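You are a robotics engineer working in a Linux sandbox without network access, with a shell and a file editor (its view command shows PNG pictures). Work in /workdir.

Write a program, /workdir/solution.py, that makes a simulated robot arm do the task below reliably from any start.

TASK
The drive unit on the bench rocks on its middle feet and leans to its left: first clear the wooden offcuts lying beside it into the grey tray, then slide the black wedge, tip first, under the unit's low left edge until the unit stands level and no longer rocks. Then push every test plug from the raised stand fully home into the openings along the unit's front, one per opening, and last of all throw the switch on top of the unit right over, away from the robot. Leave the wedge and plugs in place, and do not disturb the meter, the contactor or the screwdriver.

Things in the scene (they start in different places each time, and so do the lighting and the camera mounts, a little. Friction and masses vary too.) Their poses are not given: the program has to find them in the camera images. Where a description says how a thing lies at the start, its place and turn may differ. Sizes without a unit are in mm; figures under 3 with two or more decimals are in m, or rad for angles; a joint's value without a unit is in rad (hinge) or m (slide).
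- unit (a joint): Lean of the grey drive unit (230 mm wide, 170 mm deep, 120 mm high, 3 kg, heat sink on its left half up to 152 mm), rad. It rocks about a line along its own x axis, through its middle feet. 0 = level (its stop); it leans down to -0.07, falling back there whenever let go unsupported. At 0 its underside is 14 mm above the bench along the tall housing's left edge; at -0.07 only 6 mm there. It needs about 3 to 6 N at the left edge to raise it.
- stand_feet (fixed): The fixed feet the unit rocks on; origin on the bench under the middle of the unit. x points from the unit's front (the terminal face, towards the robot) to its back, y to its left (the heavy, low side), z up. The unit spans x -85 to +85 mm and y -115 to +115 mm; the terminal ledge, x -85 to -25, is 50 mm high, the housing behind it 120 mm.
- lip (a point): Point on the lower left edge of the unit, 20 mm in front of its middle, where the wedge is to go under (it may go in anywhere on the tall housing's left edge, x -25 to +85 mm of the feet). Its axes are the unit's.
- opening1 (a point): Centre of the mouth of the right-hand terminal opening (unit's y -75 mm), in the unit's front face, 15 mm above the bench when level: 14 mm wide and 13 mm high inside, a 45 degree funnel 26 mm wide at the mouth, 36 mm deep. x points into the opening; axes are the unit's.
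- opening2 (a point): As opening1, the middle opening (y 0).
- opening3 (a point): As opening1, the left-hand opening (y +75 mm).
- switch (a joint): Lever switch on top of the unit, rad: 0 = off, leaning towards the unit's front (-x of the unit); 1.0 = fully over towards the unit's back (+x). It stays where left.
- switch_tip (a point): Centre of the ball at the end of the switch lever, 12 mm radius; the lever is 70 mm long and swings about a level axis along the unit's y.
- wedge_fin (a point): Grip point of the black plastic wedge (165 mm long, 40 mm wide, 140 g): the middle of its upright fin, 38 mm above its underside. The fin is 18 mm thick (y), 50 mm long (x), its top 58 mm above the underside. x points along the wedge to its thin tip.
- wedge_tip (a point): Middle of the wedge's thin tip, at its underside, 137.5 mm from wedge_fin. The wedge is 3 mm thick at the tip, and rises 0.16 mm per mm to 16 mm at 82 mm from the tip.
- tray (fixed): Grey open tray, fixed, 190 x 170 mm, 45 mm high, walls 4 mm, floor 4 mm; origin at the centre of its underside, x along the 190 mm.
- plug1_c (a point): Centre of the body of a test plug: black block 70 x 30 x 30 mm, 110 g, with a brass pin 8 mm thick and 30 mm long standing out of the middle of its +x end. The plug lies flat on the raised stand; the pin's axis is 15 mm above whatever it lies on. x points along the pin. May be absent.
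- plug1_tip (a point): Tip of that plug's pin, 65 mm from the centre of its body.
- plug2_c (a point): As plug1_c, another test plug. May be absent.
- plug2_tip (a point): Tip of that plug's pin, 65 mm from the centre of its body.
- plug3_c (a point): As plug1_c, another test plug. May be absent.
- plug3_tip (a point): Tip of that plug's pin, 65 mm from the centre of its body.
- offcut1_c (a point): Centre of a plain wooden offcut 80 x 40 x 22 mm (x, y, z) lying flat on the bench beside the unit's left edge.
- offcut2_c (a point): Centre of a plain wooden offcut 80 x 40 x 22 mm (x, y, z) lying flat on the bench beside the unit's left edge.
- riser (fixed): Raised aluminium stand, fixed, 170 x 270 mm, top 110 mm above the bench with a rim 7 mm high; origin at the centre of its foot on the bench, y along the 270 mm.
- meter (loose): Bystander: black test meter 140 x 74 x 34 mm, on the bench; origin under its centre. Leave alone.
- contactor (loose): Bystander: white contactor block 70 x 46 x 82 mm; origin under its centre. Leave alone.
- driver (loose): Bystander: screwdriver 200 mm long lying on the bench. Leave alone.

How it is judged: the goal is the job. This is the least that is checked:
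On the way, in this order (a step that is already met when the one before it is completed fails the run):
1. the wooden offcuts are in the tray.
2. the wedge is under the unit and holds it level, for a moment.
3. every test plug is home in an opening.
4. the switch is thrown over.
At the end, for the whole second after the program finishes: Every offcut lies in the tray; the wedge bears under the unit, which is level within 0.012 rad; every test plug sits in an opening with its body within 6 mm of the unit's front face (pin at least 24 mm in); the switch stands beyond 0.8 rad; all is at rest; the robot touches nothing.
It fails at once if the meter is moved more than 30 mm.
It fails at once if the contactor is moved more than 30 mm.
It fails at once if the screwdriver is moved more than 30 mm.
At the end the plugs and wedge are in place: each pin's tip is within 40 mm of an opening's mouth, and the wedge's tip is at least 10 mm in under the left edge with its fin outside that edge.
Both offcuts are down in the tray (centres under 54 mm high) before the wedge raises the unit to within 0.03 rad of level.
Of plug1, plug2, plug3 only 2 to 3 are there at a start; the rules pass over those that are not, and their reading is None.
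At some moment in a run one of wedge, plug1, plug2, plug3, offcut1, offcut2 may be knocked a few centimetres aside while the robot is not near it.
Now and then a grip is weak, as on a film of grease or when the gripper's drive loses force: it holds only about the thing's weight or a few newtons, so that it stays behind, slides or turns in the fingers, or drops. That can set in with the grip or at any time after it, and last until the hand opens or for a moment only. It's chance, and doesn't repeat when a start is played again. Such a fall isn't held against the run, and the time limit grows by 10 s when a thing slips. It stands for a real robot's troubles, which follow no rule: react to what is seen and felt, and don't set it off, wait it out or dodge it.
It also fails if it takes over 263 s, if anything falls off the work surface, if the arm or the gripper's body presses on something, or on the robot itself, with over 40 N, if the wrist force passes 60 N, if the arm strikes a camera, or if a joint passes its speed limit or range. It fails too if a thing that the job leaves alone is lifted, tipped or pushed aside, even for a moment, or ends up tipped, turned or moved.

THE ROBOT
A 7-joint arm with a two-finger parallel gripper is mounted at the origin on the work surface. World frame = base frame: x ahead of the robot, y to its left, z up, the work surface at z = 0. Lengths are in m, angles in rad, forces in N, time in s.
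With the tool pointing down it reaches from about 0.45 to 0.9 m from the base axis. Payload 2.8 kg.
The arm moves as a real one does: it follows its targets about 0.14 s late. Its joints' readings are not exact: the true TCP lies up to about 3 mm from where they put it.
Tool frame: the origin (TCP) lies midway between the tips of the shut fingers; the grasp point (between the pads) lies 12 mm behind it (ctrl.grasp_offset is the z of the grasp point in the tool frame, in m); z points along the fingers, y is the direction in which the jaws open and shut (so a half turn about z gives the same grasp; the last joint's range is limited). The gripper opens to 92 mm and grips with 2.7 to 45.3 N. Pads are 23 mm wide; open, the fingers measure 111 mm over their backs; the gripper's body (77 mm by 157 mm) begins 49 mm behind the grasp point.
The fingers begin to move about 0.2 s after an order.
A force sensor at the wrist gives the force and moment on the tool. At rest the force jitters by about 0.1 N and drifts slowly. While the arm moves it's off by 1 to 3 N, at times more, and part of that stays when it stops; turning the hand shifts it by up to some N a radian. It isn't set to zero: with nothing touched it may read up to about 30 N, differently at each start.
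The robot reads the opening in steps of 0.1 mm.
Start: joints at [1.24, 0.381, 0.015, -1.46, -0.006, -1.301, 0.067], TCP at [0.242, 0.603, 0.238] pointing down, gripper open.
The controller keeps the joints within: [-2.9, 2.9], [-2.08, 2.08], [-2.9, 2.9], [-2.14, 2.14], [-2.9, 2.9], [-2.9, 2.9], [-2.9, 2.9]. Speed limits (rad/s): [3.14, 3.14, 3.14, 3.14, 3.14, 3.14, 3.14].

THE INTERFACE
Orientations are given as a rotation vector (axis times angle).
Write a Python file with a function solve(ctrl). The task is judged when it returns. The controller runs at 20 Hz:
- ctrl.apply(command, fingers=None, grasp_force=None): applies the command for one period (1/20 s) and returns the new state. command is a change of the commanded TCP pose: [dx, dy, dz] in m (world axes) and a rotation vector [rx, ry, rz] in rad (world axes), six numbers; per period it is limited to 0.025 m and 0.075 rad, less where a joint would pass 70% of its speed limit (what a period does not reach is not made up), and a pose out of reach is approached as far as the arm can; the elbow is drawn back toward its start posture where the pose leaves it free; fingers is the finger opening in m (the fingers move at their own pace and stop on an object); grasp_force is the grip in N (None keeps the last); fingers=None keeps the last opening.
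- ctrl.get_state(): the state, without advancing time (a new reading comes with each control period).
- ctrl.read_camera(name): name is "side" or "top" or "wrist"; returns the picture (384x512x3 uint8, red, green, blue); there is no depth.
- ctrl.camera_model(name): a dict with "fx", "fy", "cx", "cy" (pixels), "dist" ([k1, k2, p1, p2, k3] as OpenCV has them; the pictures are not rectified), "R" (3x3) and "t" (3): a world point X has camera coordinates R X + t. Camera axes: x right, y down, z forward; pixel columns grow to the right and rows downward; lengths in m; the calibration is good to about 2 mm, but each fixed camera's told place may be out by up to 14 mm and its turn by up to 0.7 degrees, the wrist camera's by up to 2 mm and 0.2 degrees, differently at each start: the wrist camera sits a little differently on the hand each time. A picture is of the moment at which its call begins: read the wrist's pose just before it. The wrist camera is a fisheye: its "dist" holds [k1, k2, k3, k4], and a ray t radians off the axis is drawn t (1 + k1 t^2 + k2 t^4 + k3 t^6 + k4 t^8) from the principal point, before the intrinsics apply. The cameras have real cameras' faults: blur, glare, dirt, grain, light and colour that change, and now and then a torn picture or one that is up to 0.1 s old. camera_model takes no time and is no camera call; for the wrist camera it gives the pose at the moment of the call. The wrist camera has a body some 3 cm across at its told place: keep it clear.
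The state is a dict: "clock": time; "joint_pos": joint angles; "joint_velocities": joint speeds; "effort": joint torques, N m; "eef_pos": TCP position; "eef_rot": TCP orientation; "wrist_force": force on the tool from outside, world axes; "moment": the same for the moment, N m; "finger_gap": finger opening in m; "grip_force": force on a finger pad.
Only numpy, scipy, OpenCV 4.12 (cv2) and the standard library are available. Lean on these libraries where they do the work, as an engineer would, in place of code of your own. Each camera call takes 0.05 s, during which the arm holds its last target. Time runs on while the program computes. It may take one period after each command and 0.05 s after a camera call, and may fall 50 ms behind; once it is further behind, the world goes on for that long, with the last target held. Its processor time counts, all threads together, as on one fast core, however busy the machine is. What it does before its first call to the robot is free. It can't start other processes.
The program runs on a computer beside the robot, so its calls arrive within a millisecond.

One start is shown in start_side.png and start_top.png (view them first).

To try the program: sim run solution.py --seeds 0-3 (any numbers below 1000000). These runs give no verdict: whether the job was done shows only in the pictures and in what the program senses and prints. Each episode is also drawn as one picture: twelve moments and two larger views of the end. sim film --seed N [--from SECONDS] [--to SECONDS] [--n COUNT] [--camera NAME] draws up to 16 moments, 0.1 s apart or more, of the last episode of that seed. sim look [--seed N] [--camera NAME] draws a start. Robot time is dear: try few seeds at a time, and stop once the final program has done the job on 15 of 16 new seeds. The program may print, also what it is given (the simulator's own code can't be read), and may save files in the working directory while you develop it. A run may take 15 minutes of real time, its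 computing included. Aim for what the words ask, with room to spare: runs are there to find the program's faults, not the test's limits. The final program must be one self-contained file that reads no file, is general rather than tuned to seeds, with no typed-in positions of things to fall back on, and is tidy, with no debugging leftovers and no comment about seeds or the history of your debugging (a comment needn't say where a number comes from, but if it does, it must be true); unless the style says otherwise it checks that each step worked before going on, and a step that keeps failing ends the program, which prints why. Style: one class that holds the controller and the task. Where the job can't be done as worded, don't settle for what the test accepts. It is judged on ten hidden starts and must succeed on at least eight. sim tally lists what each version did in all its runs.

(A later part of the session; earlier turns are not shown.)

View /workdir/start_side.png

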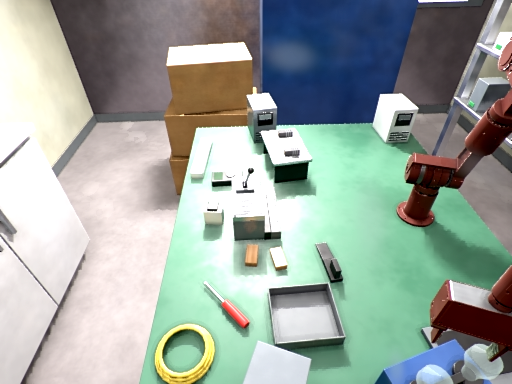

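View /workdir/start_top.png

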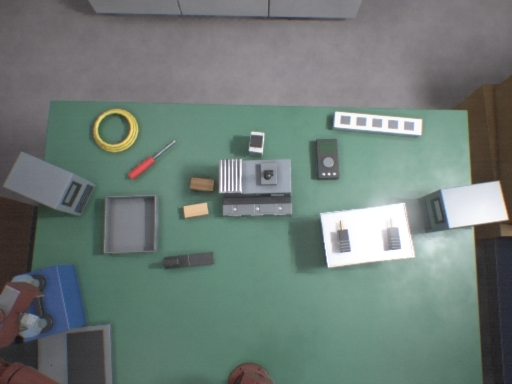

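```bash
cd /workdir; cat > solution.py <<'E'
"""Level a drive unit with a wedge, fit its test plugs and throw its switch.

The top camera gives a first guess of where the fixed things are.  Everything the hand touches is
measured with the wrist camera, by fitting a model's edges to the picture, just before and after it
is handled.  Contacts are made under watch of the wrist force, and hand poses are chosen by their
clearance from the things seen.  Plugs are laid down before their openings and pushed home from
behind, so that the funnels can guide them.
"""
from collections import namedtuple
from itertools import product
from types import SimpleNamespace

import cv2
import numpy as np
from scipy.ndimage import maximum_filter
from scipy.optimize import linear_sum_assignment
from scipy.spatial.transform import Rotation

MM = 1e-3
PERIOD = 0.05
QUARTER = np.pi / 2
WORK_X, WORK_Y = (0.3, 0.9), (-0.55, 0.55)      # the part of the bench that is searched

SPEED, ACCELERATION, TURN_SPEED = 0.35, 1.2, 1.2
BUMP_FORCE = 18.0                               # stops any free move
WRIST_TURN = 2.35                               # how far the hand may turn from the arm's heading
SHOULDER_HEIGHT, TOOL_LENGTH, CLOSEST_WRIST = 0.21, 0.295, 0.42
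OPEN = 0.09
TRIES = 5

# The unit, in its own frame.
FRONT, LEFT_EDGE = -85 * MM, 115 * MM
OPENINGS = (-75 * MM, 0.0, 75 * MM)
LEAN = -0.07
LEVER_PIVOT, LEVER_LENGTH, LEVER_OFF = np.array([35, -45, 142]) * MM, 70 * MM, -0.3
BALL_RADIUS = 12 * MM

WEDGE_TIP = 137.5 * MM                          # from the fin
WEDGE_DEPTH = (14 - 3) / 0.16 * MM              # of the tip under the edge when the unit is level
PLUG_HALF, PLUG_TIP = 35 * MM, 65 * MM
STAND_TOP, TRAY_FLOOR = 110 * MM, 4 * MM

Pose = namedtuple("Pose", "x y z yaw pitch lean", defaults=(0.0, 0.0))
Fit = namedtuple("Fit", "pose score")
View = namedtuple("View", "levels model eye hand bench_green")


# ---------------------------------------------------------------- geometry

def wrap(angle, period=2 * np.pi):
    return (angle + period / 2) % period - period / 2


def rotation(pose):
    return Rotation.from_euler("ZYX", pose[3:]).as_matrix()


def to_world(pose, points):
    return np.asarray(points) @ rotation(pose).T + pose[:3]


def to_local(pose, points):
    return (np.asarray(points) - pose[:3]) @ rotation(pose)


def heading(yaw):
    return np.array([np.cos(yaw), np.sin(yaw), 0.0])


def offset(frame, x=0.0, y=0.0, z=0.0, yaw=0.0):
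    """The level pose that lies at (x, y, z, yaw) from a frame."""
    return Pose(*to_world(Pose(*frame[:4]), [x, y, z]), frame[3] + yaw)


def seen_from(frame, pose):
    """The inverse of offset: a pose's (x, y, z, yaw) from a frame."""
    return Pose(*to_local(Pose(*frame[:4]), pose[:3]), wrap(pose[3] - frame[3]))


def apart(a, b):
    return np.hypot(a[0] - b[0], a[1] - b[1])


def box(x0, x1, y0, y1, z0, z1):
    """Low and high corner of a box given in mm."""
    return np.array([[x0, y0, z0], [x1, y1, z1]]) * MM


def walls(x, y, z0, z1):
    return [box(-x, 4 - x, -y, y, z0, z1), box(x - 4, x, -y, y, z0, z1),
            box(-x, x, -y, 4 - y, z0, z1), box(-x, x, y - 4, y, z0, z1)]


def rect(x0, x1, y0, y1, z):
    corners = [(x0, y0, z), (x1, y0, z), (x1, y1, z), (x0, y1, z)]
    return list(zip(corners, corners[1:] + corners[:1]))


def posts(x0, x1, y0, y1, z0, z1):
    return [((x, y, z0), (x, y, z1)) for x, y in product((x0, x1), (y0, y1))]


def sample_edges(edges, step):
    """Points along edges given in mm, and the edges' directions there."""
    points, directions = [], []
    for a, b in np.array(edges, float):
        length = np.linalg.norm(b - a)
        n = max(2, round(length / step))
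        points.append(a + np.outer((np.arange(n) + 0.5) / n, b - a))
        directions.append(np.tile((b - a) / length, (n, 1)))
    return np.vstack(points) * MM, np.vstack(directions)


def sample_surface(boxes, step=14 * MM):
    points = []
    for low, high in boxes:
        axes = [np.linspace(a, b, int((b - a) / step) + 2) for a, b in zip(low, high)]
        grid = np.stack(np.meshgrid(*axes), -1).reshape(-1, 3)
        points.append(grid[((grid == low) | (grid == high)).any(1)])
    return np.vstack(points)


def hidden(points, eye, boxes, skin=0.6 * MM):
    """Which points one of the boxes hides from the eye."""
    out = np.zeros(len(points), bool)
    ray = eye - points + 1e-12
    for low, high in boxes:
        a, b = (low + skin - points) / ray, (high - skin - points) / ray
        out |= np.maximum(np.minimum(a, b).max(1), 0) < np.minimum(np.maximum(a, b).min(1), 1)
    return out


def clearance(points, things):
    """Least distance from the points to the things, negative if they overlap."""
    least = np.inf
    centre = points.mean(0)
    spread = np.linalg.norm(points[:, :2] - centre[:2], axis=1).max()
    for thing in things:
        if apart(centre, thing.pose) < spread + thing.shape.radius + 0.05:
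            local = to_local(thing.pose, points)
            for low, high in thing.shape.boxes:
                gap = np.maximum(low - local, local - high)
                least = min(least, (np.linalg.norm(np.maximum(gap, 0), axis=1) + np.minimum(gap.max(1), 0)).min())
    return least


def shape(name, boxes, tops, edges, step, **more):
    """Model of a thing, in mm.

    boxes: its bulk.  tops: level rectangles (x0, x1, y0, y1, z, material) that the search looks for.
    edges: what the fit lays onto a picture.  mark: edges that tell its two ends apart.
    width, grips: the jaws' gap on it, and the TCP's places (x, z) on it, best first.
    """
    radius = np.linalg.norm(np.abs(boxes).max((0, 1))[:2])
    return SimpleNamespace(**{"mark": None, **more}, name=name, boxes=boxes, tops=tops, radius=radius,
                           edges=sample_edges(edges, step), surface=sample_surface(boxes))


def thing(model, pose):
    return SimpleNamespace(shape=model, pose=pose)


FIN_EDGES = rect(-25, 25, -9, 9, 58) + posts(-25, 25, -9, 9, 16, 58)
PIN_EDGES = [((37, y, 15), (62, y, 15)) for y in (-4, 4)]

UNIT = shape("unit", [box(-85, -25, -115, 115, 5, 50), box(-25, 85, -115, 115, 14, 120),
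                      box(-25, 85, 35, 115, 120, 152), box(0, 70, -70, -20, 120, 135)],
             [(-85, -25, -115, 115, 50, "grey"), (-25, 85, -115, 115, 120, "grey")],
             rect(-85, -25, -115, 115, 50) + rect(-25, 85, -115, 115, 120) + posts(-25, 85, -115, 115, 50, 120), 5)
LEVER = shape("lever", [box(0, 95, -58, -32, 135, 225)], [], rect(0, 95, -58, -32, 225), 50)
TRAY = shape("tray", walls(95, 85, 0, 45), [(-95, 95, -85, 85, 45, "grey")],
             rect(-94, 94, -84, 84, 45) + rect(-95, 95, -85, 85, 0), 6)
STAND = shape("stand", [box(-85, 85, -135, 135, 0, 110)] + walls(85, 135, 110, 117),
              [(-85, 85, -135, 135, 117, "grey")], rect(-85, 85, -135, 135, 117), 6)
DRIVER = shape("screwdriver", [box(-100, 5, -14, 14, 0, 28), box(5, 100, -5, 5, 0, 18)],
               [(-100, 0, -13, 13, 14, "red"), (0, 100, -3, 3, 10, "grey")], rect(-100, 0, -13, 13, 14), 6)
OFFCUT = shape("offcut", [box(-40, 40, -20, 20, 0, 22)], [(-40, 40, -20, 20, 22, "wood")],
               rect(-40, 40, -20, 20, 22) + rect(-40, 40, -20, 20, 0) + posts(-40, 40, -20, 20, 0, 22), 4,
               width=40 * MM, grips=np.array([(x, 6) for x in (0, 8, -8, 16, -16, 26, -26)]) * MM)
WEDGE = shape("wedge", [box(-27.5, 55.5, -20, 20, 0, 16), box(55.5, 95, -20, 20, 0, 9.5),
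                        box(95, 137.5, -20, 20, 0, 3), box(-25, 25, -9, 9, 16, 58)],
              [(-27.5, 137.5, -20, 20, 10, "black")],
              rect(-27.5, 55.5, -20, 20, 16) + rect(-27.5, 137.5, -20, 20, 0) + FIN_EDGES
              + [((55.5, y, 16), (137.5, y, 3)) for y in (-20, 20)], 4,
              mark=sample_edges(FIN_EDGES, 3), width=18 * MM, grips=np.array([(5, 26), (-5, 26)]) * MM)
PLUG = shape("plug", [box(-35, 35, -15, 15, 0, 30), box(35, 65, -4, 4, 14, 16)], [(-35, 35, -15, 15, 30, "black")],
             rect(-35, 35, -15, 15, 30) + rect(-35, 35, -15, 15, 0) + posts(-35, 35, -15, 15, 0, 30), 3,
             mark=sample_edges(PIN_EDGES, 2), width=30 * MM,
             grips=np.array([(x, z) for z in (6, 13) for x in (0, -10, 10, -22, 22)]) * MM)

# The gripper, in the tool frame; the body is taken a little larger than it is.
BODY = sample_surface([box(-41, 41, -81, 81, -130, -58)], 18 * MM)
FINGER = sample_surface([box(-11.5, 11.5, 0, 9.5, -58, 0)], 10 * MM)
CAMERA = sample_surface([box(-18, 18, -18, 18, -18, 18)], 20 * MM)
BODY_SHADE = 0.85                               # tangent of the angle beyond which the body blocks the wrist camera


def hand_rotation(hand):
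    """Tool orientation for a hand pose (x, y, z, yaw): down, but leaning outward where the arm is too folded."""
    x, y, z, yaw = hand[:4]
    radius = np.hypot(x, y)
    needed = np.sqrt(max(CLOSEST_WRIST ** 2 - (z + TOOL_LENGTH - SHOULDER_HEIGHT) ** 2, 0))
    tilt = np.clip((needed - radius) / TOOL_LENGTH, 0, 0.35)
    return Rotation.from_rotvec(np.array([-y, x, 0]) * tilt / radius) * Rotation.from_euler("xz", [np.pi, yaw])


def wrist_turn(hand):
    return wrap(hand[3] - np.arctan2(hand[1], hand[0]))


def hand_pose(pose):
    """A pose as a hand pose whose turn lies within the wrist's range."""
    turn = np.clip(wrist_turn(pose), -WRIST_TURN, WRIST_TURN)
    return np.array([*pose[:3], np.arctan2(pose[1], pose[0]) + turn])


# -------------------------------------------------------------- perception

def make_view(image, model, hand):
    """A picture as log levels, evened out for exposure; hand is (position, rotation, gap) for the wrist camera."""
    image = cv2.GaussianBlur(image.astype(np.float32), (0, 0), 0.6)
    view = View(image, model, -np.asarray(model["R"]).T @ model["t"], hand, None)
    bench = np.stack(np.meshgrid(np.linspace(*WORK_X, 50), np.linspace(*WORK_Y, 80), 0), -1).reshape(-1, 3)
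    u, v = project(view, bench[visible(view, bench)]).astype(int).T
    black = 0.8 * np.percentile(image[v, u].min(1), 0.5)
    gain = max(np.median(image[v, u, 1]) - black, 1.0)
    levels = np.log(np.maximum(image - black, 0) / gain + 0.25).astype(np.float32)
    return view._replace(levels=levels, bench_green=max(np.percentile(levels[v, u, 1] - levels[v, u, 0], 70), 0.1))


def project(view, points):
    m = view.model
    camera = (np.asarray(m["R"]) @ points.reshape(-1, 3).T).T + m["t"]
    x, y, z = camera.T
    k = m["dist"]
    if view.hand:
        r = np.hypot(x, y) + 1e-9
        angle = np.arctan2(r, z)
        scale = angle * np.polyval([*k[::-1], 1], np.minimum(angle, 2.0) ** 2) / r
        x, y = x * scale, y * scale
    else:
        x, y = x / z, y / z
        r2 = x * x + y * y
        scale = np.polyval([k[4], k[1], k[0], 1], r2)
        x, y = (x * scale + 2 * k[2] * x * y + k[3] * (r2 + 2 * x * x),
                y * scale + k[2] * (r2 + 2 * y * y) + 2 * k[3] * x * y)
    pixels = np.stack([m["fx"] * x + m["cx"], m["fy"] * y + m["cy"]], -1)
    return pixels.reshape(*points.shape[:-1], 2).astype(np.float32)


def visible(view, points, things=()):
    """Which points are inside the picture and not behind the gripper or one of the things."""
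    pixels = project(view, points)
    ok = ((pixels > 4) & (pixels < np.array(view.levels.shape[1::-1]) - 5)).all(1)
    if view.hand:
        position, turn, gap = view.hand
        local, eye, half = (points - position) @ turn, (view.eye - position) @ turn, gap / 2 / MM
        ray = local - eye
        ok &= (-ray[:, 0] < BODY_SHADE * ray[:, 2]) & (ray[:, 2] > 0.35 * np.linalg.norm(ray, axis=1))
        ok &= ~hidden(local, eye, [box(-13, 13, half - 2, half + 11, -70, 2), box(-13, 13, -half - 11, 2 - half, -70, 2)])
    for other in things:
        ok &= ~hidden(to_local(other.pose, points), to_local(other.pose, view.eye), other.shape.boxes)
    return ok


def sample(view, pixels):
    return cv2.remap(view.levels, pixels, None, cv2.INTER_LINEAR)


def likeness(view, levels, material, cell):
    """How well each pixel of a plan passes for a material, 0 to 1."""
    r, g, b = cv2.split(levels)
    bare = np.clip((0.7 - (g - r) / view.bench_green) / 0.35, 0, 1)
    warm = np.clip((r - b - 0.02) / 0.1, 0, 1)
    red = np.clip((r - g - 0.3) / 0.15, 0, 1)
    if material == "red":
        return red
    if material == "wood":
        return bare * (0.3 + 0.7 * warm) * (1 - red)
    if material == "grey":
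        return bare * (1 - warm)
    side = int(55 * MM / cell) | 1
    dark = np.clip(cv2.morphologyEx(g, cv2.MORPH_BLACKHAT, np.ones((side, side), np.uint8)) / 0.3, 0, 1)
    return bare * (0.3 + 0.7 * dark) * (1 - 0.7 * warm)


def plan(views, xs, ys, z, material, things):
    """The pictures laid onto the level plane at height z, as edge direction (two channels) and likeness."""
    grid = np.stack(np.broadcast_arrays(xs[:, None], ys, z), -1)
    total, count = 0, 0
    for view in views:
        known = visible(view, grid.reshape(-1, 3), things).reshape(*grid.shape[:2], 1)
        levels = sample(view, project(view, grid))
        gx, gy = (cv2.Sobel(levels, -1, *order, scale=1 / 8) for order in ((0, 1), (1, 0)))
        xx, yy, xy = (gx * gx).mean(2), (gy * gy).mean(2), (gx * gy).mean(2)
        power = xx + yy + 0.03 ** 2
        alike = likeness(view, levels, material, xs[1] - xs[0])
        total = total + known * np.dstack([(xx - yy) / power, 2 * xy / power, alike - 0.5])
        count = count + known
    return (total / np.maximum(count, 1)).astype(np.float32)


def template(top, yaw, cell, size):
    """Weights on a plan's three channels for one turned rectangle."""
    x0, x1, y0, y1 = np.array(top[:4]) * MM
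    axis = np.arange(-size, size + 1) * cell
    u = axis[:, None] * np.cos(yaw) + axis * np.sin(yaw)
    v = axis * np.cos(yaw) - axis[:, None] * np.sin(yaw)
    du, dv = np.maximum(x0 - u, u - x1), np.maximum(y0 - v, v - y1)
    edge = np.clip(1 - abs(du) / cell, 0, 1) * (dv < 0) - np.clip(1 - abs(dv) / cell, 0, 1) * (du < 0)
    edge /= abs(edge).sum()
    out = np.maximum(du, dv)
    inside, ring = out < 0, (out > cell) & (out < cell + 12 * MM)
    fill = inside / inside.sum() - 0.5 * ring / ring.sum()
    return np.dstack([edge * np.cos(2 * yaw), edge * np.sin(2 * yaw), fill]).astype(np.float32)


def search(views, model, centre, reach, z, yaws, cell, things=(), count=1):
    """The best matches of a model that lies at height z within reach of centre."""
    size = int((model.radius + 12 * MM) / cell) + 2
    xs, ys = (c + cell * np.arange(-n - size, n + size + 1)
              for c, n in zip(centre, (np.broadcast_to(reach, 2) / cell).astype(int)))
    scores = 0
    for top in model.tops:
        features = plan(views, xs, ys, z + top[4] * MM, top[5], things)
        scores = scores + np.array([cv2.matchTemplate(features, template(top, yaw, cell, size), cv2.TM_CCORR)
                                    for yaw in yaws]) / len(model.tops)
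    peaks = np.argwhere(scores == maximum_filter(scores, (5, 7, 7)))
    peaks = peaks[np.argsort(-scores[tuple(peaks.T)])[:count]]
    return [Fit(Pose(xs[i + size], ys[j + size], z, yaws[k]), float(scores[k, i, j])) for k, i, j in peaks]


def nearest_edges(view, points, directions, width):
    """For model edge points: their pixels and normals, and the distance and strength of the picture's edge there."""
    steps = np.arange(-7, 7.1, 0.5, dtype=np.float32)
    pixels = project(view, points)
    along = project(view, points + MM * directions) - pixels
    along /= np.linalg.norm(along, axis=1, keepdims=True) + 1e-9
    normals = along[:, ::-1] * np.float32([1, -1])
    strip = pixels[:, None] + steps[:, None] * normals[:, None]
    profile = sum(sample(view, strip + k * along[:, None]) for k in (-1, 0, 1)) / 3
    slope = np.sqrt(((profile[:, 2:] - profile[:, :-2]) ** 2).mean(2))
    left, mid, right = slope[:, :-2], slope[:, 1:-1], slope[:, 2:]
    where = steps[2:-2] + np.clip(0.25 * (right - left) / np.maximum(2 * mid - left - right, 1e-6), -0.5, 0.5)
    strength = ((mid >= left) & (mid > right)) * mid ** 2 / (mid ** 2 + 0.04 ** 2) * np.exp(-0.5 * (where / width) ** 2)
    best = np.arange(len(points)), strength.argmax(1)
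    return pixels, normals, where[best], strength[best]


def seen_edges(views, model, edges, pose, things):
    """Per picture, those of the edge points that it shows."""
    masks = [visible(view, to_world(pose, edges[0]), [thing(model, pose), *things]) for view in views]
    return [(view, edges[0][mask], edges[1][mask]) for view, mask in zip(views, masks) if mask.sum() > 5]


def refine(views, model, pose, things=(), free=("x", "y", "yaw")):
    """Lay the model's edges onto the pictures' edges; the score is the share that finds one."""
    seen = seen_edges(views, model, model.edges, pose, things)
    if not seen:
        return Fit(pose, 0.0)
    for width in (3, 3, 2, 1.5, 1, 1):
        nudged = [pose._replace(**{name: getattr(pose, name) + MM}) for name in free]
        rows = []
        for view, points, directions in seen:
            pixels, normals, *found = nearest_edges(view, to_world(pose, points), directions @ rotation(pose).T, width)
            shifts = [((project(view, to_world(p, points)) - pixels) * normals).sum(1) for p in nudged]
            rows.append(np.array(shifts + found, float))
        *jacobian, miss, strength = np.hstack(rows)
        weighted = np.array(jacobian) * strength
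        step = np.linalg.solve(weighted @ np.transpose(jacobian) + 1e-3 * np.eye(len(free)), weighted @ miss) * MM
        pose = pose._replace(**{name: getattr(pose, name) + d for name, d in zip(free, step)})
    return Fit(pose, strength.mean())


def mark_score(views, model, pose, things):
    """How well the pictures show the model's mark (fin or pin) where the pose puts it; middling if it is hidden."""
    strengths = [nearest_edges(view, to_world(pose, points), directions @ rotation(pose).T, 1.0)[3]
                 for view, points, directions in seen_edges(views, model, model.mark, pose, things)]
    return np.concatenate(strengths).mean() if strengths else 0.5


def detect(views, model, centre, reach, z, things, free=("x", "y", "yaw")):
    """Loose things of one kind near centre, best first, each scored by search and fit together."""
    cell = 2 * MM if reach < 0.12 else 3 * MM
    fits = []
    for guess in search(views, model, centre, reach, z, np.arange(30) * np.pi / 30, cell, things, 6):
        ends = [guess.pose]
        if model.mark:
            ends.append(offset(guess.pose, x=sum(model.tops[0][:2]) * MM, yaw=np.pi))
        ends = [refine(views, model, pose, things, free) for pose in ends]
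        best = max(ends, key=lambda end: mark_score(views, model, end.pose, things)) if model.mark else ends[0]
        fits.append(Fit(best.pose, best.score + guess.score))
    return sorted(fits, key=lambda fit: -fit.score)


def ball_centre(unit, angle):
    return to_world(unit, LEVER_PIVOT + LEVER_LENGTH * np.array([np.sin(angle + LEVER_OFF), 0, np.cos(angle + LEVER_OFF)]))


def lever_angle(views, unit):
    """The switch's angle: where along its arc the ball's outline is found."""
    def outline(view, angle):
        centre = ball_centre(unit, angle)
        across = np.linalg.svd((centre - view.eye)[None])[2][1:]
        turns = np.linspace(0, 2 * np.pi, 32, endpoint=False)
        radial, tangent = (np.c_[np.cos(t), np.sin(t)] @ across for t in (turns, turns + QUARTER))
        return nearest_edges(view, centre + BALL_RADIUS * radial, tangent, 1.5)[3].mean()
    return max(np.linspace(-0.1, 1.1, 61), key=lambda angle: sum(outline(view, angle) for view in views))


# -------------------------------------------------------------------- task

class DriveUnitJob:
    """Holds the controller and what is known of the scene.  A step raises RuntimeError when it has not worked."""

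    def __init__(self, ctrl):
        self.ctrl = ctrl
        self.state = ctrl.get_state()
        self.sync()
        x_axis = self.turn.as_matrix()[:, 0]
        self.hand = np.array([*self.position, np.arctan2(x_axis[1], x_axis[0])])
        self.gap = OPEN
        model = ctrl.camera_model("wrist")
        self.camera = CAMERA + self.turn.inv().apply(-np.asarray(model["R"]).T @ model["t"] - self.position)
        self.unit = self.tray = self.stand = self.driver = self.wedge = None
        self.offcuts, self.plugs = [], []
        self.held = self.hold = None            # the thing in the fingers, and its pose from the hand

    def run(self):
        for step in (self.survey, self.stow_offcuts, self.set_wedge, self.fit_plugs, self.throw_switch, self.review):
            for _ in range(TRIES):
                try:
                    step()
                    break
                except RuntimeError as trouble:
                    print(f"{self.state['clock']:.0f} s, {step.__name__}: {trouble}")
                    self.recover()
            else:
                print(f"Stopped: {step.__name__} failed {TRIES} times.")
                return
        print(f"Job done after {self.state['clock']:.0f} s.")

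    # ---- moving

    def sync(self):
        """Take the measured tool pose as the commanded one."""
        self.position, self.turn = np.array(self.state["eef_pos"]), Rotation.from_rotvec(self.state["eef_rot"])

    def tick(self, **fingers):
        """Command one period towards self.hand."""
        shift = self.hand[:3] - self.position
        twist = (hand_rotation(self.hand) * self.turn.inv()).as_rotvec()
        share = 1 / max(1, np.linalg.norm(shift) / 0.024, np.linalg.norm(twist) / 0.07)
        self.state = self.ctrl.apply(share * np.r_[shift, twist], **fingers)
        self.position, self.turn = self.position + share * shift, Rotation.from_rotvec(share * twist) * self.turn
        if self.held and self.state["finger_gap"] < 0.5 * self.held.shape.width:
            name = self.held.shape.name
            self.forget_hold()
            raise RuntimeError(f"the {name} slipped out of the fingers")

    def wait(self, seconds):
        for _ in range(round(seconds / PERIOD)):
            self.tick()

    def settle(self):
        """Come to rest in free space, making up any motion that the joints' limits cut short."""
        for _ in range(4):
            for n in range(16):
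                self.tick()
                if n >= 3 and np.abs(self.state["joint_velocities"]).max() < 0.015:
                    break
            twist = (Rotation.from_rotvec(self.state["eef_rot"]) * self.turn.inv()).magnitude()
            if np.linalg.norm(self.state["eef_pos"] - self.hand[:3]) < 1.5 * MM and twist < 0.01:
                return
            self.sync()
        raise RuntimeError("the arm cannot reach its goal")

    def glide(self, goal, speed=SPEED, limit=BUMP_FORCE, rest=None):
        """Move in a straight line.  Stops and returns False if the force departs from rest by more than limit."""
        start, goal = self.hand, hand_pose(goal)
        rest = self.state["wrist_force"] if rest is None else rest
        length = max(np.linalg.norm((goal - start)[:3]), abs(goal[3] - start[3]) * speed / TURN_SPEED, 1e-6)
        done = pace = 0.0
        while done < length:
            folded = self.state["joint_pos"][3] < -2.08
            pace = min(pace + ACCELERATION * PERIOD, speed, 0.12 if folded else speed,
                       np.sqrt(1.5 * ACCELERATION * (length - done)))
            done = min(done + pace * PERIOD, length)
            self.hand = start + (goal - start) * done / length
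            self.tick()
            if np.linalg.norm(self.state["wrist_force"] - rest) > limit:
                self.give_way()
                return False
        return True

    def give_way(self):
        """Take back the part of the command that the arm has not followed."""
        self.hand = np.array([*self.state["eef_pos"], self.hand[3]])
        self.wait(0.2)

    def move(self, goal, speed=SPEED, limit=BUMP_FORCE):
        if not self.glide(goal, speed, limit):
            raise RuntimeError("the hand met something in its way")

    def press(self, legs, limit):
        """From rest, follow (goal, speed) legs until the force passes limit.  Returns whether it did."""
        rest = self.state["wrist_force"]
        if not all(self.glide(goal, speed, limit, rest) for goal, speed in legs):
            return True
        for _ in range(5):
            self.tick()
            if np.linalg.norm(self.state["wrist_force"] - rest) > limit:
                self.give_way()
                return True
        return False

    def at_height(self, z):
        return np.array([self.hand[0], self.hand[1], z, self.hand[3]])

    def travel(self, *goals):
        """Go by way of the goals, at the lowest height that clears everything, and come to rest at the last."""
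        route = [self.hand] + [hand_pose(goal) for goal in goals]
        path = np.vstack([np.linspace(a, b, int(max(apart(a, b) / 0.025, abs(a[3] - b[3]) / 0.2)) + 2)
                          for a, b in zip(route, route[1:])])

        def clear_at(z):
            room = [self.room([x, y, z, yaw], self.gap, self.held) for x, y, _, yaw in path]
            return min(room) >= np.clip(min(room[0], room[-1]) - 2 * MM, 3 * MM, 18 * MM)
        lowest = max(route[0][2], route[-1][2])
        z = next((z for z in np.arange(lowest, 0.3, 0.02) if clear_at(z)), max(lowest, 0.3))
        for x, y, _, yaw in route:
            self.move([x, y, z, yaw])
        self.move(route[-1])
        self.settle()

    def set_fingers(self, gap, force=None, wait=True):
        self.gap = gap
        self.tick(fingers=gap, grasp_force=force)
        gaps = [self.state["finger_gap"]]
        while wait and abs(gaps[-1] - gap) > 1.5 * MM and len(gaps) < 50:
            if len(gaps) > 8 and abs(gaps[-1] - gaps[-4]) < 0.3 * MM:
                break
            self.tick()
            gaps.append(self.state["finger_gap"])

    def recover(self):
        """Put down what is held and get the hand up and free."""
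        try:
            if self.held:
                self.set_down()
            self.glide(self.at_height(max(self.hand[2], self.support(self.hand) + 0.08)), 0.1, 2 * BUMP_FORCE)
        except RuntimeError as trouble:
            print(f"While recovering: {trouble}")

    # ---- the scene

    def fixtures(self):
        return [t for t in (self.unit, self.stand, self.tray, self.driver) if t]

    def obstacles(self, *ignored):
        things = self.fixtures() + self.offcuts + self.plugs + [self.wedge]
        if self.unit:
            things.append(thing(LEVER, self.unit.pose))
        return [t for t in things if t and not any(t is other for other in ignored)]

    def room(self, hand, gap, carried=None, ignored=None, hold=None):
        """Clearance of the hand, and of what it carries, from everything else."""
        finger = FINGER + [0, gap / 2, 0]
        points = hand_rotation(hand).apply(np.vstack([BODY, self.camera, finger, finger * [1, -1, 1]])) + hand[:3]
        if carried:
            points = np.vstack([points, to_world(offset(hand, *(hold or self.hold)[:4]), carried.shape.surface)])
        return clearance(points, self.obstacles(carried, ignored))

    def room_above(self, hand, gap, **more):
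        """The same for the last stretch of coming down to a hand pose."""
        return min(self.room(np.add(hand[:4], [0, 0, rise, 0]), gap, **more) for rise in (0, 0.03, 0.06))

    def within(self, fixture, point):
        return bool(fixture) and (np.abs(seen_from(fixture.pose, point)[:2]) < np.abs(fixture.shape.boxes).max((0, 1))[:2]).all()

    def support(self, point):
        """Height of what a thing at this place would lie on."""
        return STAND_TOP if self.within(self.stand, point) else TRAY_FLOOR if self.within(self.tray, point) else 0.0

    # ---- looking

    def snap(self, name="wrist", frames=3):
        """The median of a few pictures, which is rid of torn ones."""
        model = self.ctrl.camera_model(name)
        image = np.median([self.ctrl.read_camera(name) for _ in range(frames)], 0)
        hand = (self.state["eef_pos"], Rotation.from_rotvec(self.state["eef_rot"]).as_matrix(), self.state["finger_gap"])
        return make_view(image, model, hand if name == "wrist" else None)

    def look(self, point, yaw, height, aside=0.0):
        """A wrist picture of a point, with the fingers this high above it and out of the way."""
        hand = hand_pose(offset([*point[:3], yaw], -0.045 - 0.1 * height, aside, height))
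        while self.room(hand, OPEN) < 15 * MM:
            hand[2] += 0.015
        self.travel(hand)
        return self.snap()

    def facing(self, point):
        """The hand's turn for looking at a point: beside the unit the camera must be on the side away from it."""
        return self.unit.pose.yaw + QUARTER * (seen_from(self.unit.pose, point).y > LEFT_EDGE)

    def measure(self, fixture, views):
        """Improve a fixed thing's pose from wrist pictures."""
        others = [self.unit] * (fixture is not self.unit)
        yaws = fixture.pose.yaw + np.linspace(-0.2, 0.2, 9)
        guess, = search(views, fixture.shape, fixture.pose[:2], 0.05, 0.0, yaws, 3 * MM, others)
        fit = refine(views, fixture.shape, guess.pose._replace(lean=fixture.pose.lean), others)
        if guess.score + fit.score < 1.1:
            raise RuntimeError(f"the wrist camera does not find the {fixture.shape.name}")
        fixture.pose = fit.pose

    def find(self, model, views, centre, reach, least, awry=False):
        """Distinct sightings of a kind of loose thing; awry admits those that lie propped on something."""
        levels = {self.support(centre)} if reach < 0.05 else {0.0}
        if model is PLUG and reach >= 0.05 and apart(centre, self.stand.pose) < reach + STAND.radius:
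            levels.add(STAND_TOP)
        fits = []
        for level, rise in product(levels, (0.012, 0.03) if awry else (0.0,)):
            free = Pose._fields if awry else ("x", "y", "yaw")
            found = detect(views, model, centre[:2], reach, level + rise, self.fixtures(), free)
            fits += [f for f in found if f.score > least and abs(self.support(f.pose) - level) < 0.01]
        kept = []
        for fit in sorted(fits, key=lambda f: -f.score):
            core = to_world(fit.pose, np.array([[x, 0, 11] for x in (-22, 0, 22)]) * MM)
            if clearance(core, [thing(model, k.pose) for k in kept] + self.fixtures()) > 3 * MM:
                kept.append(fit)
        return kept

    def match(self, item, sightings):
        """Hand sightings to the nearest known things of item's kind.  Returns item's own, if it got one."""
        kind = [t for t in self.obstacles() if t.shape is item.shape]
        sightings = sightings[:len(kind)]
        distances = np.array([[np.sqrt(apart(t.pose, s.pose)) for s in sightings] for t in kind])
        pairs = [(kind[i], sightings[j]) for i, j in zip(*linear_sum_assignment(distances))]
        return next((s for t, s in pairs if t is item), None), pairs

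    def locate(self, item):
        """Find a loose thing at or around its last known place, from more sides and wider until sure of it."""
        views = []
        stages = ((0.09, 0.0, 0.06, 1.75), (0.11, 0.06, 0.11, 1.45), (0.13, -0.06, 0.11, 1.3), (0.2, 0.0, 0.25, 1.3))
        self.move(self.at_height(max(self.hand[2], self.support(self.hand) + 0.07)))
        self.set_fingers(OPEN, wait=False)
        for height, aside, reach, least in stages:
            views.append(self.look(offset(item.pose, sum(item.shape.tops[0][:2]) * MM / 4), self.facing(item.pose), height, aside))
            own, pairs = self.match(item, self.find(item.shape, views, item.pose, reach, least))
            if own:
                break
        else:
            own, pairs = self.match(item, self.find(item.shape, views, item.pose, 0.15, 1.2, awry=True))
        if not own:
            raise RuntimeError(f"the {item.shape.name} is not to be seen")
        for other, sighting in pairs:
            if other is item or apart(other.pose, item.pose) < reach + 0.05:
                other.pose = sighting.pose
        return views

    # ---- handling

    def best_grip(self, item, pose, yaw):
        """(room, hand pose, opening) of the best grip on item at pose, given the turn it is to have in the end."""
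        options = []
        for (rank, (x, z)), flip, slack in product(enumerate(item.shape.grips), (0, np.pi), (22 * MM, 10 * MM)):
            hand = np.array([*to_world(pose, [x, 0, z + 10 * MM]) - [0, 0, 10 * MM], pose.yaw + flip])
            if abs(wrist_turn(hand)) <= WRIST_TURN:
                awkward = item.shape.mark is not None and abs(wrap(yaw + flip - self.facing(item.pose))) > 2.5
                options.append((rank + 3 * (slack < 20 * MM) + 20 * awkward + abs(wrap(hand[3] - self.hand[3])), hand, slack))
        best = (-np.inf, None, None)
        for _, hand, slack in sorted(options, key=lambda option: option[0]):
            room = self.room_above(hand, item.shape.width + slack, ignored=item)
            if room > best[0] + 0.5 * MM:
                best = (room, hand, item.shape.width + slack)
            if room > 4 * MM:
                break
        return best

    def grasp(self, item, yaw):
        room, hand, gap = self.best_grip(item, item.pose, yaw)
        if room < 0:
            self.work_free(item, yaw)
            room, hand, gap = self.best_grip(item, item.pose, yaw)
        self.set_fingers(gap, wait=False)
        self.descend(hand, max(high[2] for _, high in item.shape.boxes) + item.pose.z + 12 * MM)
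        self.close_on(item, seen_from(hand, item.pose))

    def descend(self, hand, clear_height):
        """Go to above a hand pose, then feel the way down to it."""
        self.travel([hand[0], hand[1], max(clear_height, hand[2]), hand[3]])
        self.set_fingers(self.gap)
        if self.press([(hand, 0.05)], 7.0) and self.hand[2] > hand[2] + 4 * MM:
            raise RuntimeError("the fingers came down on something")

    def close_on(self, item, hold):
        self.set_fingers(0.0, 35.0)
        self.gap = item.shape.width
        if abs(self.state["finger_gap"] - self.gap) > 5 * MM:
            self.set_fingers(self.state["finger_gap"] + 12 * MM)
            raise RuntimeError(f"the fingers did not close on the {item.shape.name}")
        self.held, self.hold = item, hold

    def hand_for(self, pose):
        """The hand pose that puts the held thing at pose."""
        return np.array(offset(pose, *seen_from(self.hold, Pose(0, 0, 0, 0))[:4])[:4])

    def forget_hold(self):
        pose = offset([*self.state["eef_pos"], self.hand[3]], *self.hold[:4])
        self.held.pose, self.held = pose._replace(z=self.support(pose)), None

    def release(self):
        width = self.held.shape.width
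        self.forget_hold()
        self.set_fingers(width + 12 * MM)

    def set_down(self):
        """Lower the held thing until it meets what is under it, and let go."""
        z = self.support(self.hand) - self.hold.z
        self.press([(self.at_height(min(self.hand[2], z + 6 * MM)), 0.04), (self.at_height(z - 5 * MM), 0.02)], 4.0)
        self.release()

    def carry(self, pose, *via):
        self.move(self.at_height(self.hand[2] + 22 * MM), 0.12)
        self.travel(*via, self.hand_for(offset(pose, z=16 * MM)))
        self.set_down()

    def pusher(self, item, pose, course, distance):
        """(room, start, end, opening) for pushing item's flat side with the fingers, along the world heading course."""
        turn = wrap(course - pose.yaw)
        endways = abs(np.cos(turn)) > 0.7
        side = offset(pose, yaw=round(turn / QUARTER) * QUARTER)
        rear = offset(side, -item.shape.boxes[0][1][0 if endways else 1], z=8 * MM)
        forms = [(0, 11.5 * MM, 10 * MM), (QUARTER, 8 * MM, 0.0), (-QUARTER, 8 * MM, 0.0)] if endways else \
                [(0, 11.5 * MM, 36 * MM), (np.pi, 11.5 * MM, 36 * MM)]
        best = (-np.inf, None, None, None)
        for yaw, thickness, gap in forms:
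            start, end = (np.array([*rear[:3] + heading(course) * (d - thickness), course + yaw]) for d in (-7 * MM, distance))
            if abs(wrist_turn(start)) <= WRIST_TURN:
                room = min(self.room_above(start, gap, ignored=item), self.room_above(end, gap, ignored=item),
                           self.room((start + end) / 2, gap, ignored=item), 5 * MM)
                if room > best[0] + 0.5 * MM:
                    best = (room, start, end, gap)
        return best

    def push(self, item, course, distance, limit, further=0.0):
        """Push item by distance, and slowly up to further beyond.  Returns whether it came to a stop."""
        room, start, end, gap = self.pusher(item, item.pose, course, distance)
        if room < 0:
            raise RuntimeError(f"there is no room to push the {item.shape.name}")
        self.set_fingers(gap, wait=False)
        self.descend(start, item.pose.z + 45 * MM)
        forward = np.r_[heading(course), 0]
        stopped = self.press([(end - 5 * MM * forward, 0.03), (end + further * forward, 0.012)], limit)
        moved = heading(course) * (distance + min((self.hand - end) @ forward, 0))
        item.pose = Pose(*item.pose[:3] + moved, item.pose.yaw)
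        self.glide(self.hand - 5 * MM * forward, 0.05, 3 * BUMP_FORCE)
        return stopped

    def work_free(self, item, yaw):
        """Push a thing that is too hemmed in to grip to where it can be."""
        for distance, turn in product((0.02, 0.04, 0.07, 0.1), np.arange(4) * QUARTER if item is not self.wedge else ()):
            course = item.pose.yaw + turn
            way = [Pose(*item.pose[:3] + heading(course) * d, item.pose.yaw) for d in (distance / 2, distance)]
            swept = np.vstack([to_world(offset(pose, z=4 * MM), item.shape.surface) for pose in way])
            if (clearance(swept, self.obstacles(item)) > -2 * MM and self.support(way[-1]) == self.support(item.pose)
                    and self.pusher(item, item.pose, course, distance)[0] >= 0
                    and self.best_grip(item, way[-1], yaw)[0] > 2 * MM):
                self.push(item, course, distance, 8.0)
                self.locate(item)
                return

    # ---- the steps

    def survey(self):
        """Find the fixed things, the offcuts and the wedge."""
        top = [self.snap("top", 5)]
        centre, reach = np.mean([WORK_X, WORK_Y], 1), np.ptp([WORK_X, WORK_Y], axis=1) / 2
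        found = []
        for model, turn, cell in ((UNIT, QUARTER, 4), (STAND, QUARTER, 4), (TRAY, QUARTER, 4), (DRIVER, np.pi, 3)):
            guess, = search(top, model, centre, reach, 0.0, np.arange(-turn, turn, 0.105), cell * MM, found)
            found.append(thing(model, refine(top, model, guess.pose._replace(lean=LEAN * (model is UNIT))).pose))
        self.unit, self.stand, self.tray, self.driver = found
        self.offcuts, self.wedge = [], None
        guess = self.unit.pose

        self.move(self.at_height(max(self.hand[2], 0.28)))
        beside = offset(guess, -0.06, LEFT_EDGE + 0.07)
        views = [self.look(offset(self.tray.pose), self.facing(beside), 0.22),
                 self.look(beside, self.facing(beside), 0.19, -0.05),
                 self.look(offset(guess, -0.07, 0.05), guess.yaw, 0.2)]
        self.measure(self.unit, views)
        for fixture in found[1:]:
            fixture.pose = fixture.pose._replace(x=fixture.pose.x + self.unit.pose.x - guess.x,
                                                 y=fixture.pose.y + self.unit.pose.y - guess.y)
        self.measure(self.tray, views[:2])
        self.measure(self.stand, views[2:])
        self.driver.pose = search(views[:2], DRIVER, self.driver.pose[:2], 0.03, 0.0,
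                                  self.driver.pose.yaw + np.linspace(-0.2, 0.2, 9), 2 * MM)[0].pose
        offcuts = self.find(OFFCUT, views, beside, 0.15, 1.2)[:2]
        wedges = self.find(WEDGE, views, offset(beside, -0.08), 0.22, 1.2)
        if len(offcuts) < 2 or not wedges:
            raise RuntimeError(f"found {len(offcuts)} offcuts and {len(wedges)} wedges")
        self.offcuts = sorted((thing(OFFCUT, fit.pose) for fit in offcuts), key=lambda t: t.pose.x)
        self.wedge = thing(WEDGE, wedges[0].pose)

    def stowed(self, offcut):
        return self.within(self.tray, offcut.pose) and to_world(offcut.pose, [0, 0, 11 * MM])[2] < 45 * MM

    def stow_offcuts(self):
        for offcut in self.offcuts:
            if self.within(self.tray, offcut.pose) and offcut.__dict__.get("checked"):
                continue
            self.locate(offcut)
            if not self.stowed(offcut):
                self.grasp(offcut, 0.0)
                self.carry(self.tray_place(offcut))
                self.locate(offcut)
            if not self.stowed(offcut):
                raise RuntimeError("the offcut is not lying in the tray")
            offcut.checked = True

    def tray_place(self, offcut):
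        """A free place in the tray for the held offcut."""
        frame = offset(self.tray.pose, z=TRAY_FLOOR, yaw=round(wrap(self.hand[3] - self.tray.pose.yaw) / QUARTER) * QUARTER)
        places = [offset(frame, x * MM, y * MM, yaw=self.hold.yaw) for x, y in product((-12, 0, 15), (38, -38, 45, -45, 0))]
        return max(places, key=lambda pose: min(self.room_above(self.hand_for(pose), 55 * MM, carried=offcut), 10 * MM))

    def wedge_pose(self, lane, depth, slant=0.0):
        """The wedge with its tip this deep under the left edge, which it crosses at the unit's x = lane."""
        return offset(offset(self.unit.pose, lane, LEFT_EDGE, yaw=slant - QUARTER), depth - WEDGE_TIP)

    def wedge_state(self):
        """The inverse of wedge_pose for where the wedge is: (lane, depth, slant)."""
        fin = seen_from(self.unit.pose, self.wedge.pose)
        slant = wrap(fin.yaw + QUARTER)
        to_edge = (fin.y - LEFT_EDGE) / max(np.cos(slant), 0.1)
        return fin.x + to_edge * np.sin(slant), WEDGE_TIP - to_edge, slant

    def wedge_way(self, lane, depth, slant):
        """Wedge poses from a start to just short of home, straightening once its tail is past what lies behind."""
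        return [self.wedge_pose(lane, depth, slant), self.wedge_pose(lane, max(depth, 30 * MM), slant),
                self.wedge_pose(lane, max(depth, WEDGE_DEPTH - 10 * MM))]

    def wedge_room(self, lane, depth, slant):
        way = np.array([pose[:4] for pose in self.wedge_way(lane, depth, slant)])
        poses = np.vstack([np.linspace(a, b, 4) for a, b in zip(way, way[1:])])
        return clearance(np.vstack([to_world(Pose(*pose), WEDGE.surface) for pose in poses]), [self.tray, self.driver])

    def wedge_in_lane(self):
        lane, depth, slant = self.wedge_state()
        return -22 * MM < lane < 65 * MM and abs(slant) < 0.8 and depth > -30 * MM

    def wedge_home(self):
        _, depth, slant = self.wedge_state()
        return self.wedge_in_lane() and abs(slant) < 0.3 and depth > WEDGE_DEPTH - 5 * MM

    def set_wedge(self):
        self.locate(self.wedge)
        if not self.wedge_home():
            start = self.wedge_state()
            self.grasp(self.wedge, self.unit.pose.yaw - QUARTER)
            if not (self.wedge_in_lane() and (start[1] > 0 or self.wedge_room(*start) > 8 * MM)):
                starts = [(lane * MM, -15 * MM - 20 * MM * abs(np.tan(slant)), slant)
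                          for slant in (0, 0.2, -0.2, 0.4, -0.4, 0.6, -0.6) for lane in (10, -2, 25, -14, 40, 55)]
                start = max(starts, key=lambda s: min(self.wedge_room(*s), 18 * MM))
                self.carry(self.wedge_pose(*start))
                self.move(self.at_height(-self.hold.z), 0.05)
                self.close_on(self.wedge, self.hold)
            way = self.wedge_way(*start)[1:] + [self.wedge_pose(start[0], WEDGE_DEPTH + 10 * MM)]
            legs = [np.array([*self.hand_for(pose)[:2], self.hand[2], self.hand_for(pose)[3]]) for pose in way]
            self.press(zip(legs, (0.05, 0.03, 0.015)), 22.0)
            self.release()
            self.locate(self.wedge)
            if not self.wedge_home():
                raise RuntimeError(f"the wedge is only {self.wedge_state()[1] / MM:.0f} mm under the unit")
        self.unit.pose = self.unit.pose._replace(lean=0.0)

    def plug_error(self, plug, opening):
        """How far the body is from the unit's face, the pin's tip to the left of an opening, and the plug is turned."""
        pose = seen_from(self.unit.pose, plug.pose)
        return FRONT - pose.x - PLUG_HALF, pose.y + PLUG_TIP * np.sin(pose.yaw) - opening, pose.yaw

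    def plug_home(self, plug, opening):
        gap, aside, yaw = self.plug_error(plug, opening)
        return abs(gap) < 3.5 * MM and abs(aside) < 10 * MM and abs(yaw) < 0.2 and plug.pose.z < 0.02

    def plug_aimed(self, plug, opening):
        gap, aside, yaw = self.plug_error(plug, opening)
        return gap < 75 * MM and abs(aside) < (5 if gap > 28 * MM else 9) * MM and abs(yaw) < 0.17 and plug.pose.z < 0.02

    def count_plugs(self):
        """Look the stand over for plugs that are not yet known."""
        views = [self.look(offset(self.stand.pose, z=STAND_TOP), self.unit.pose.yaw, 0.12, aside) for aside in (-0.06, 0.06)]
        self.measure(self.stand, views)
        for fit in self.find(PLUG, views, self.stand.pose, 0.119, 1.4):
            if len(self.plugs) < 3 and fit.pose.z > 0.05 and all(apart(fit.pose, p.pose) > 0.02 for p in self.plugs):
                self.plugs.append(thing(PLUG, fit.pose))

    def fit_plugs(self):
        if len(self.plugs) < 2:
            self.count_plugs()
        if len(self.plugs) < 2:
            raise RuntimeError("fewer than two plugs are to be seen")
        while True:
            loose = [p for p in self.plugs if not any(self.plug_home(p, y) for y in OPENINGS)]
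            free = [y for y in OPENINGS if not any(self.plug_home(p, y) for p in self.plugs)]
            if not loose:
                return
            plug = max(loose, key=lambda p: (p.pose.z < 0.05, p.pose.y))
            self.fit_plug(plug, free[-len(loose):])

    def locate_plug(self, plug):
        """Locate a plug and, if it is before the unit, the unit in the same pictures."""
        views = self.locate(plug)
        if plug.pose.z < 0.05 and apart(plug.pose, self.unit.pose) < 0.22:
            fit = refine(views, UNIT, self.unit.pose)
            if fit.score > 0.45 and apart(fit.pose, self.unit.pose) < 6 * MM:
                self.unit.pose = fit.pose

    def fit_plug(self, plug, openings):
        self.locate_plug(plug)
        opening = next((y for y in openings if self.plug_aimed(plug, y)), openings[0])
        for _ in range(4):
            if self.plug_aimed(plug, opening):
                break
            self.aim_plug(plug, opening)
            self.locate_plug(plug)
        else:
            raise RuntimeError("the plug does not line up with its opening")
        if not self.plug_home(plug, opening):
            self.push(plug, self.unit.pose.yaw, self.plug_error(plug, opening)[0], 20.0, 6 * MM)
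            self.locate_plug(plug)
        if not self.plug_home(plug, opening):
            raise RuntimeError(f"the plug stands {self.plug_error(plug, opening)[0] / MM:.0f} mm off the unit")

    def aim_plug(self, plug, opening):
        """Lay a plug before an opening.  Where the stand leaves the hand no room, lay it beside and push it across."""
        unit = self.unit.pose
        gap, aside, yaw = self.plug_error(plug, opening)
        places = [offset(unit, FRONT - PLUG_TIP - back * MM, opening + left * MM)
                  for left, back in product(range(0, 70, 8), (7, 25))]
        cramped = self.best_grip(plug, places[0], unit.yaw)[0] < 4 * MM
        if cramped and 32 * MM < gap < 75 * MM and 0 < aside < 80 * MM and abs(yaw) < 0.3 and plug.pose.z < 0.02:
            self.push(plug, unit.yaw - QUARTER, seen_from(unit, plug.pose).y - opening - MM, 8.0)
            return
        self.grasp(plug, unit.yaw)
        if gap < 32 * MM and abs(aside) < 15 * MM and plug.pose.z < 0.02:
            self.move(self.hand - np.r_[heading(plug.pose.yaw) * (35 * MM - gap), 0], 0.04)
        place = max(places, key=lambda pose: min(
            self.room_above(hand_pose(self.hand_for(pose)), PLUG.width + 12 * MM, carried=plug), 4 * MM))
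        via = offset(unit, seen_from(unit, place).x, seen_from(unit, plug.pose).y)
        self.carry(place, self.hand_for(via))

    def read_switch(self):
        above = Pose(*ball_centre(self.unit.pose, 0.5), 0.0)
        self.move(self.at_height(self.hand[2] + 0.02))
        return lever_angle([self.look(above, self.unit.pose.yaw, 0.04, aside) for aside in (0.05, -0.03)], self.unit.pose)

    def throw_switch(self):
        unit = self.unit.pose
        start, end = (np.array([*ball_centre(unit, angle) + heading(unit.yaw) * (lead - BALL_RADIUS - 11.5 * MM), unit.yaw])
                      for angle, lead in ((0.0, -10 * MM), (1.0, 6 * MM)))
        start[2] = end[2] = end[2] - 8 * MM
        self.set_fingers(6 * MM, wait=False)
        self.travel(start - np.r_[heading(unit.yaw) * 10 * MM, 0])
        self.press([(end - np.r_[heading(unit.yaw) * 12 * MM, 0], 0.04), (end, 0.015)], 14.0)
        self.move(self.hand - np.r_[heading(unit.yaw) * 10 * MM, 0], 0.05, 2 * BUMP_FORCE)
        self.move(self.at_height(self.hand[2] + 0.045))
        self.set_fingers(OPEN, wait=False)
        angle = self.read_switch()
        if angle < 0.88:
            raise RuntimeError(f"the switch stands at {angle:.2f} rad")

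    def review(self):
        """Look once more at what was left behind, and put right whatever has moved."""
        self.set_wedge()
        for plug in self.plugs:
            self.locate_plug(plug)
        self.fit_plugs()


def solve(ctrl):
    DriveUnitJob(ctrl).run()
E
cat > dev/tail.py <<'E'

import pickle, time, traceback, sys
_mv=make_view; RAW=[]; LOG=[]; FINDS=[]
def make_view(image,model,hand):
    v=_mv(image,model,hand); RAW.append((image.astype(np.uint8),model,hand,v)); return v
def P(p): return '(%.1f %.1f %.0f %.3f)'%(p[0]*1e3,p[1]*1e3,p[2]*1e3,p[3])
class Dev(DriveUnitJob):
    def say(s,*a): print('%5.1f'%s.state['clock'],*a)
    def tick(s,**k):
        try: super().tick(**k)
        finally: LOG.append(np.r_[s.state['clock'],s.hand,s.state['eef_pos'],s.state['wrist_force'],s.state['finger_gap'],s.state['joint_pos']])
    def find(s,model,views,centre,reach,least,awry=False):
        t=time.process_time();r=super().find(model,views,centre,reach,least,awry)
        FINDS.append((s.state['clock'],model.name,[next(i for i,x in enumerate(RAW) if x[3] is v) for v in views],tuple(centre),reach,least,[(f.shape.name,tuple(f.pose)) for f in s.fixtures()],[(tuple(f.pose),f.score) for f in r]))
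        s.say('find',model.name,len(views),' '.join(P(f.pose)+'%.2f'%f.score for f in r),'%.1fs'%(time.process_time()-t),'AWRY'*awry); return r
    def measure(s,f,v):
        super().measure(f,v); s.say('meas',f.shape.name,P(f.pose))
    def press(s,legs,limit):
        n=len(LOG);f0=s.state['wrist_force'];legs=list(legs);r=super().press(legs,limit)
        pk=np.linalg.norm(np.array(LOG[n:])[:,8:11]-f0,axis=1).max()
        if r or pk>5: s.say('press',limit,r,'peak %.1f'%pk,'short',np.round((legs[-1][0][:3]-s.hand[:3])*1e3,1))
        return r
    def wedge_home(s):
        s.say('wedge',np.round(s.wedge_state(),4)); return super().wedge_home()
    def locate_plug(s,p):
        super().locate_plug(p)
        if p.pose.z<.05: s.say(' plug err',np.round(min((s.plug_error(p,y) for y in OPENINGS),key=lambda e:abs(e[1])),4),'unit',P(s.unit.pose))
    def read_switch(s):
        a=super().read_switch(); s.say('switch',a); return a
def solve(ctrl):
    j=Dev(ctrl); key=int(j.state['wrist_force'][0]*1e4)%100000
    try: j.run()
    except Exception: print(traceback.format_exc())
    finally:
        print('key',key)
        pickle.dump(([r[:3] for r in RAW],np.array(LOG),FINDS),open('data/r%d.pkl'%key,'wb'))
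E
cat > r.sh <<'E'
cd /workdir; cat solution.py dev/tail.py > devrun.py; sim run devrun.py --seeds $1
E
sh r.sh 0
```

```text
seed 0: ran (59.87 s, 12.87 s of it while the program computed)
  peaks (forces smoothed over 0.04 s; joint_speed as a share of its limit): {'wrist_N': 9.43, 'joint_speed': 0.38}
  printed:
     10.3 meas unit (564.2 -44.2 0 -0.117)
     10.3 meas tray (406.0 407.3 0 -0.238)
     10.3 meas stand (498.2 -349.0 0 0.076)
     10.3 find offcut 3 (613.6 149.6 0 1.652)1.90 (522.4 161.6 0 1.581)1.65 (427.6 59.9 0 1.608)1.31 0.2s 
     10.3 find wedge 3 (425.3 155.9 0 4.694)1.97 0.7s 
     14.2 find offcut 1 (522.1 161.7 0 1.576)2.22 0.1s 
     22.4 press 4.0 True peak 11.4 short [-0.5 -0.6 -4.3]
     24.3 find offcut 1  0.1s 
     25.4 find offcut 2  0.3s 
     27.3 find offcut 3  0.4s 
     28.9 find offcut 4 (615.9 148.4 0 1.678)1.54 0.5s 
     28.9 find offcut 4  0.7s AWRY
    29 s, stow_offcuts: the offcut is not to be seen
     31.6 find offcut 1  0.1s 
     32.7 find offcut 2  0.3s 
     34.7 find offcut 3  0.3s 
     36.3 find offcut 4 (615.8 148.6 0 1.682)1.54 0.6s 
     36.3 find offcut 4  0.7s AWRY
    36 s, stow_offcuts: the offcut is not to be seen
     38.9 find offcut 1  0.1s 
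     40.0 find offcut 2  0.2s 
     41.9 find offcut 3  0.3s 
     43.5 find offcut 4 (615.7 148.5 0 1.677)1.54 0.5s 
     43.5 find offcut 4  0.7s AWRY
    44 s, stow_offcuts: the offcut is not to be seen
     46.0 find offcut 1  0.1s 
     47.2 find offcut 2  0.3s 
     48.6 find offcut 3  0.4s 
     50.2 find offcut 4 (615.8 148.4 0 1.676)1.53 0.5s 
     50.2 find offcut 4  0.7s AWRY
    50 s, stow_offcuts: the offcut is not to be seen
     52.7 find offcut 1  0.1s 
     53.8 find offcut 2  0.3s 
     55.7 find offcut 3  0.4s 
     57.2 find offcut 4 (615.9 148.5 0 1.682)1.53 0.5s 
     57.2 find offcut 4  0.7s AWRY
    57 s, stow_offcuts: the offcut is not to be seen
    Stopped: stow_offcuts failed 5 times.
    key 21832
seed 0 drawn, picture: /workdir/pics/film_24_0.png
1 run
```

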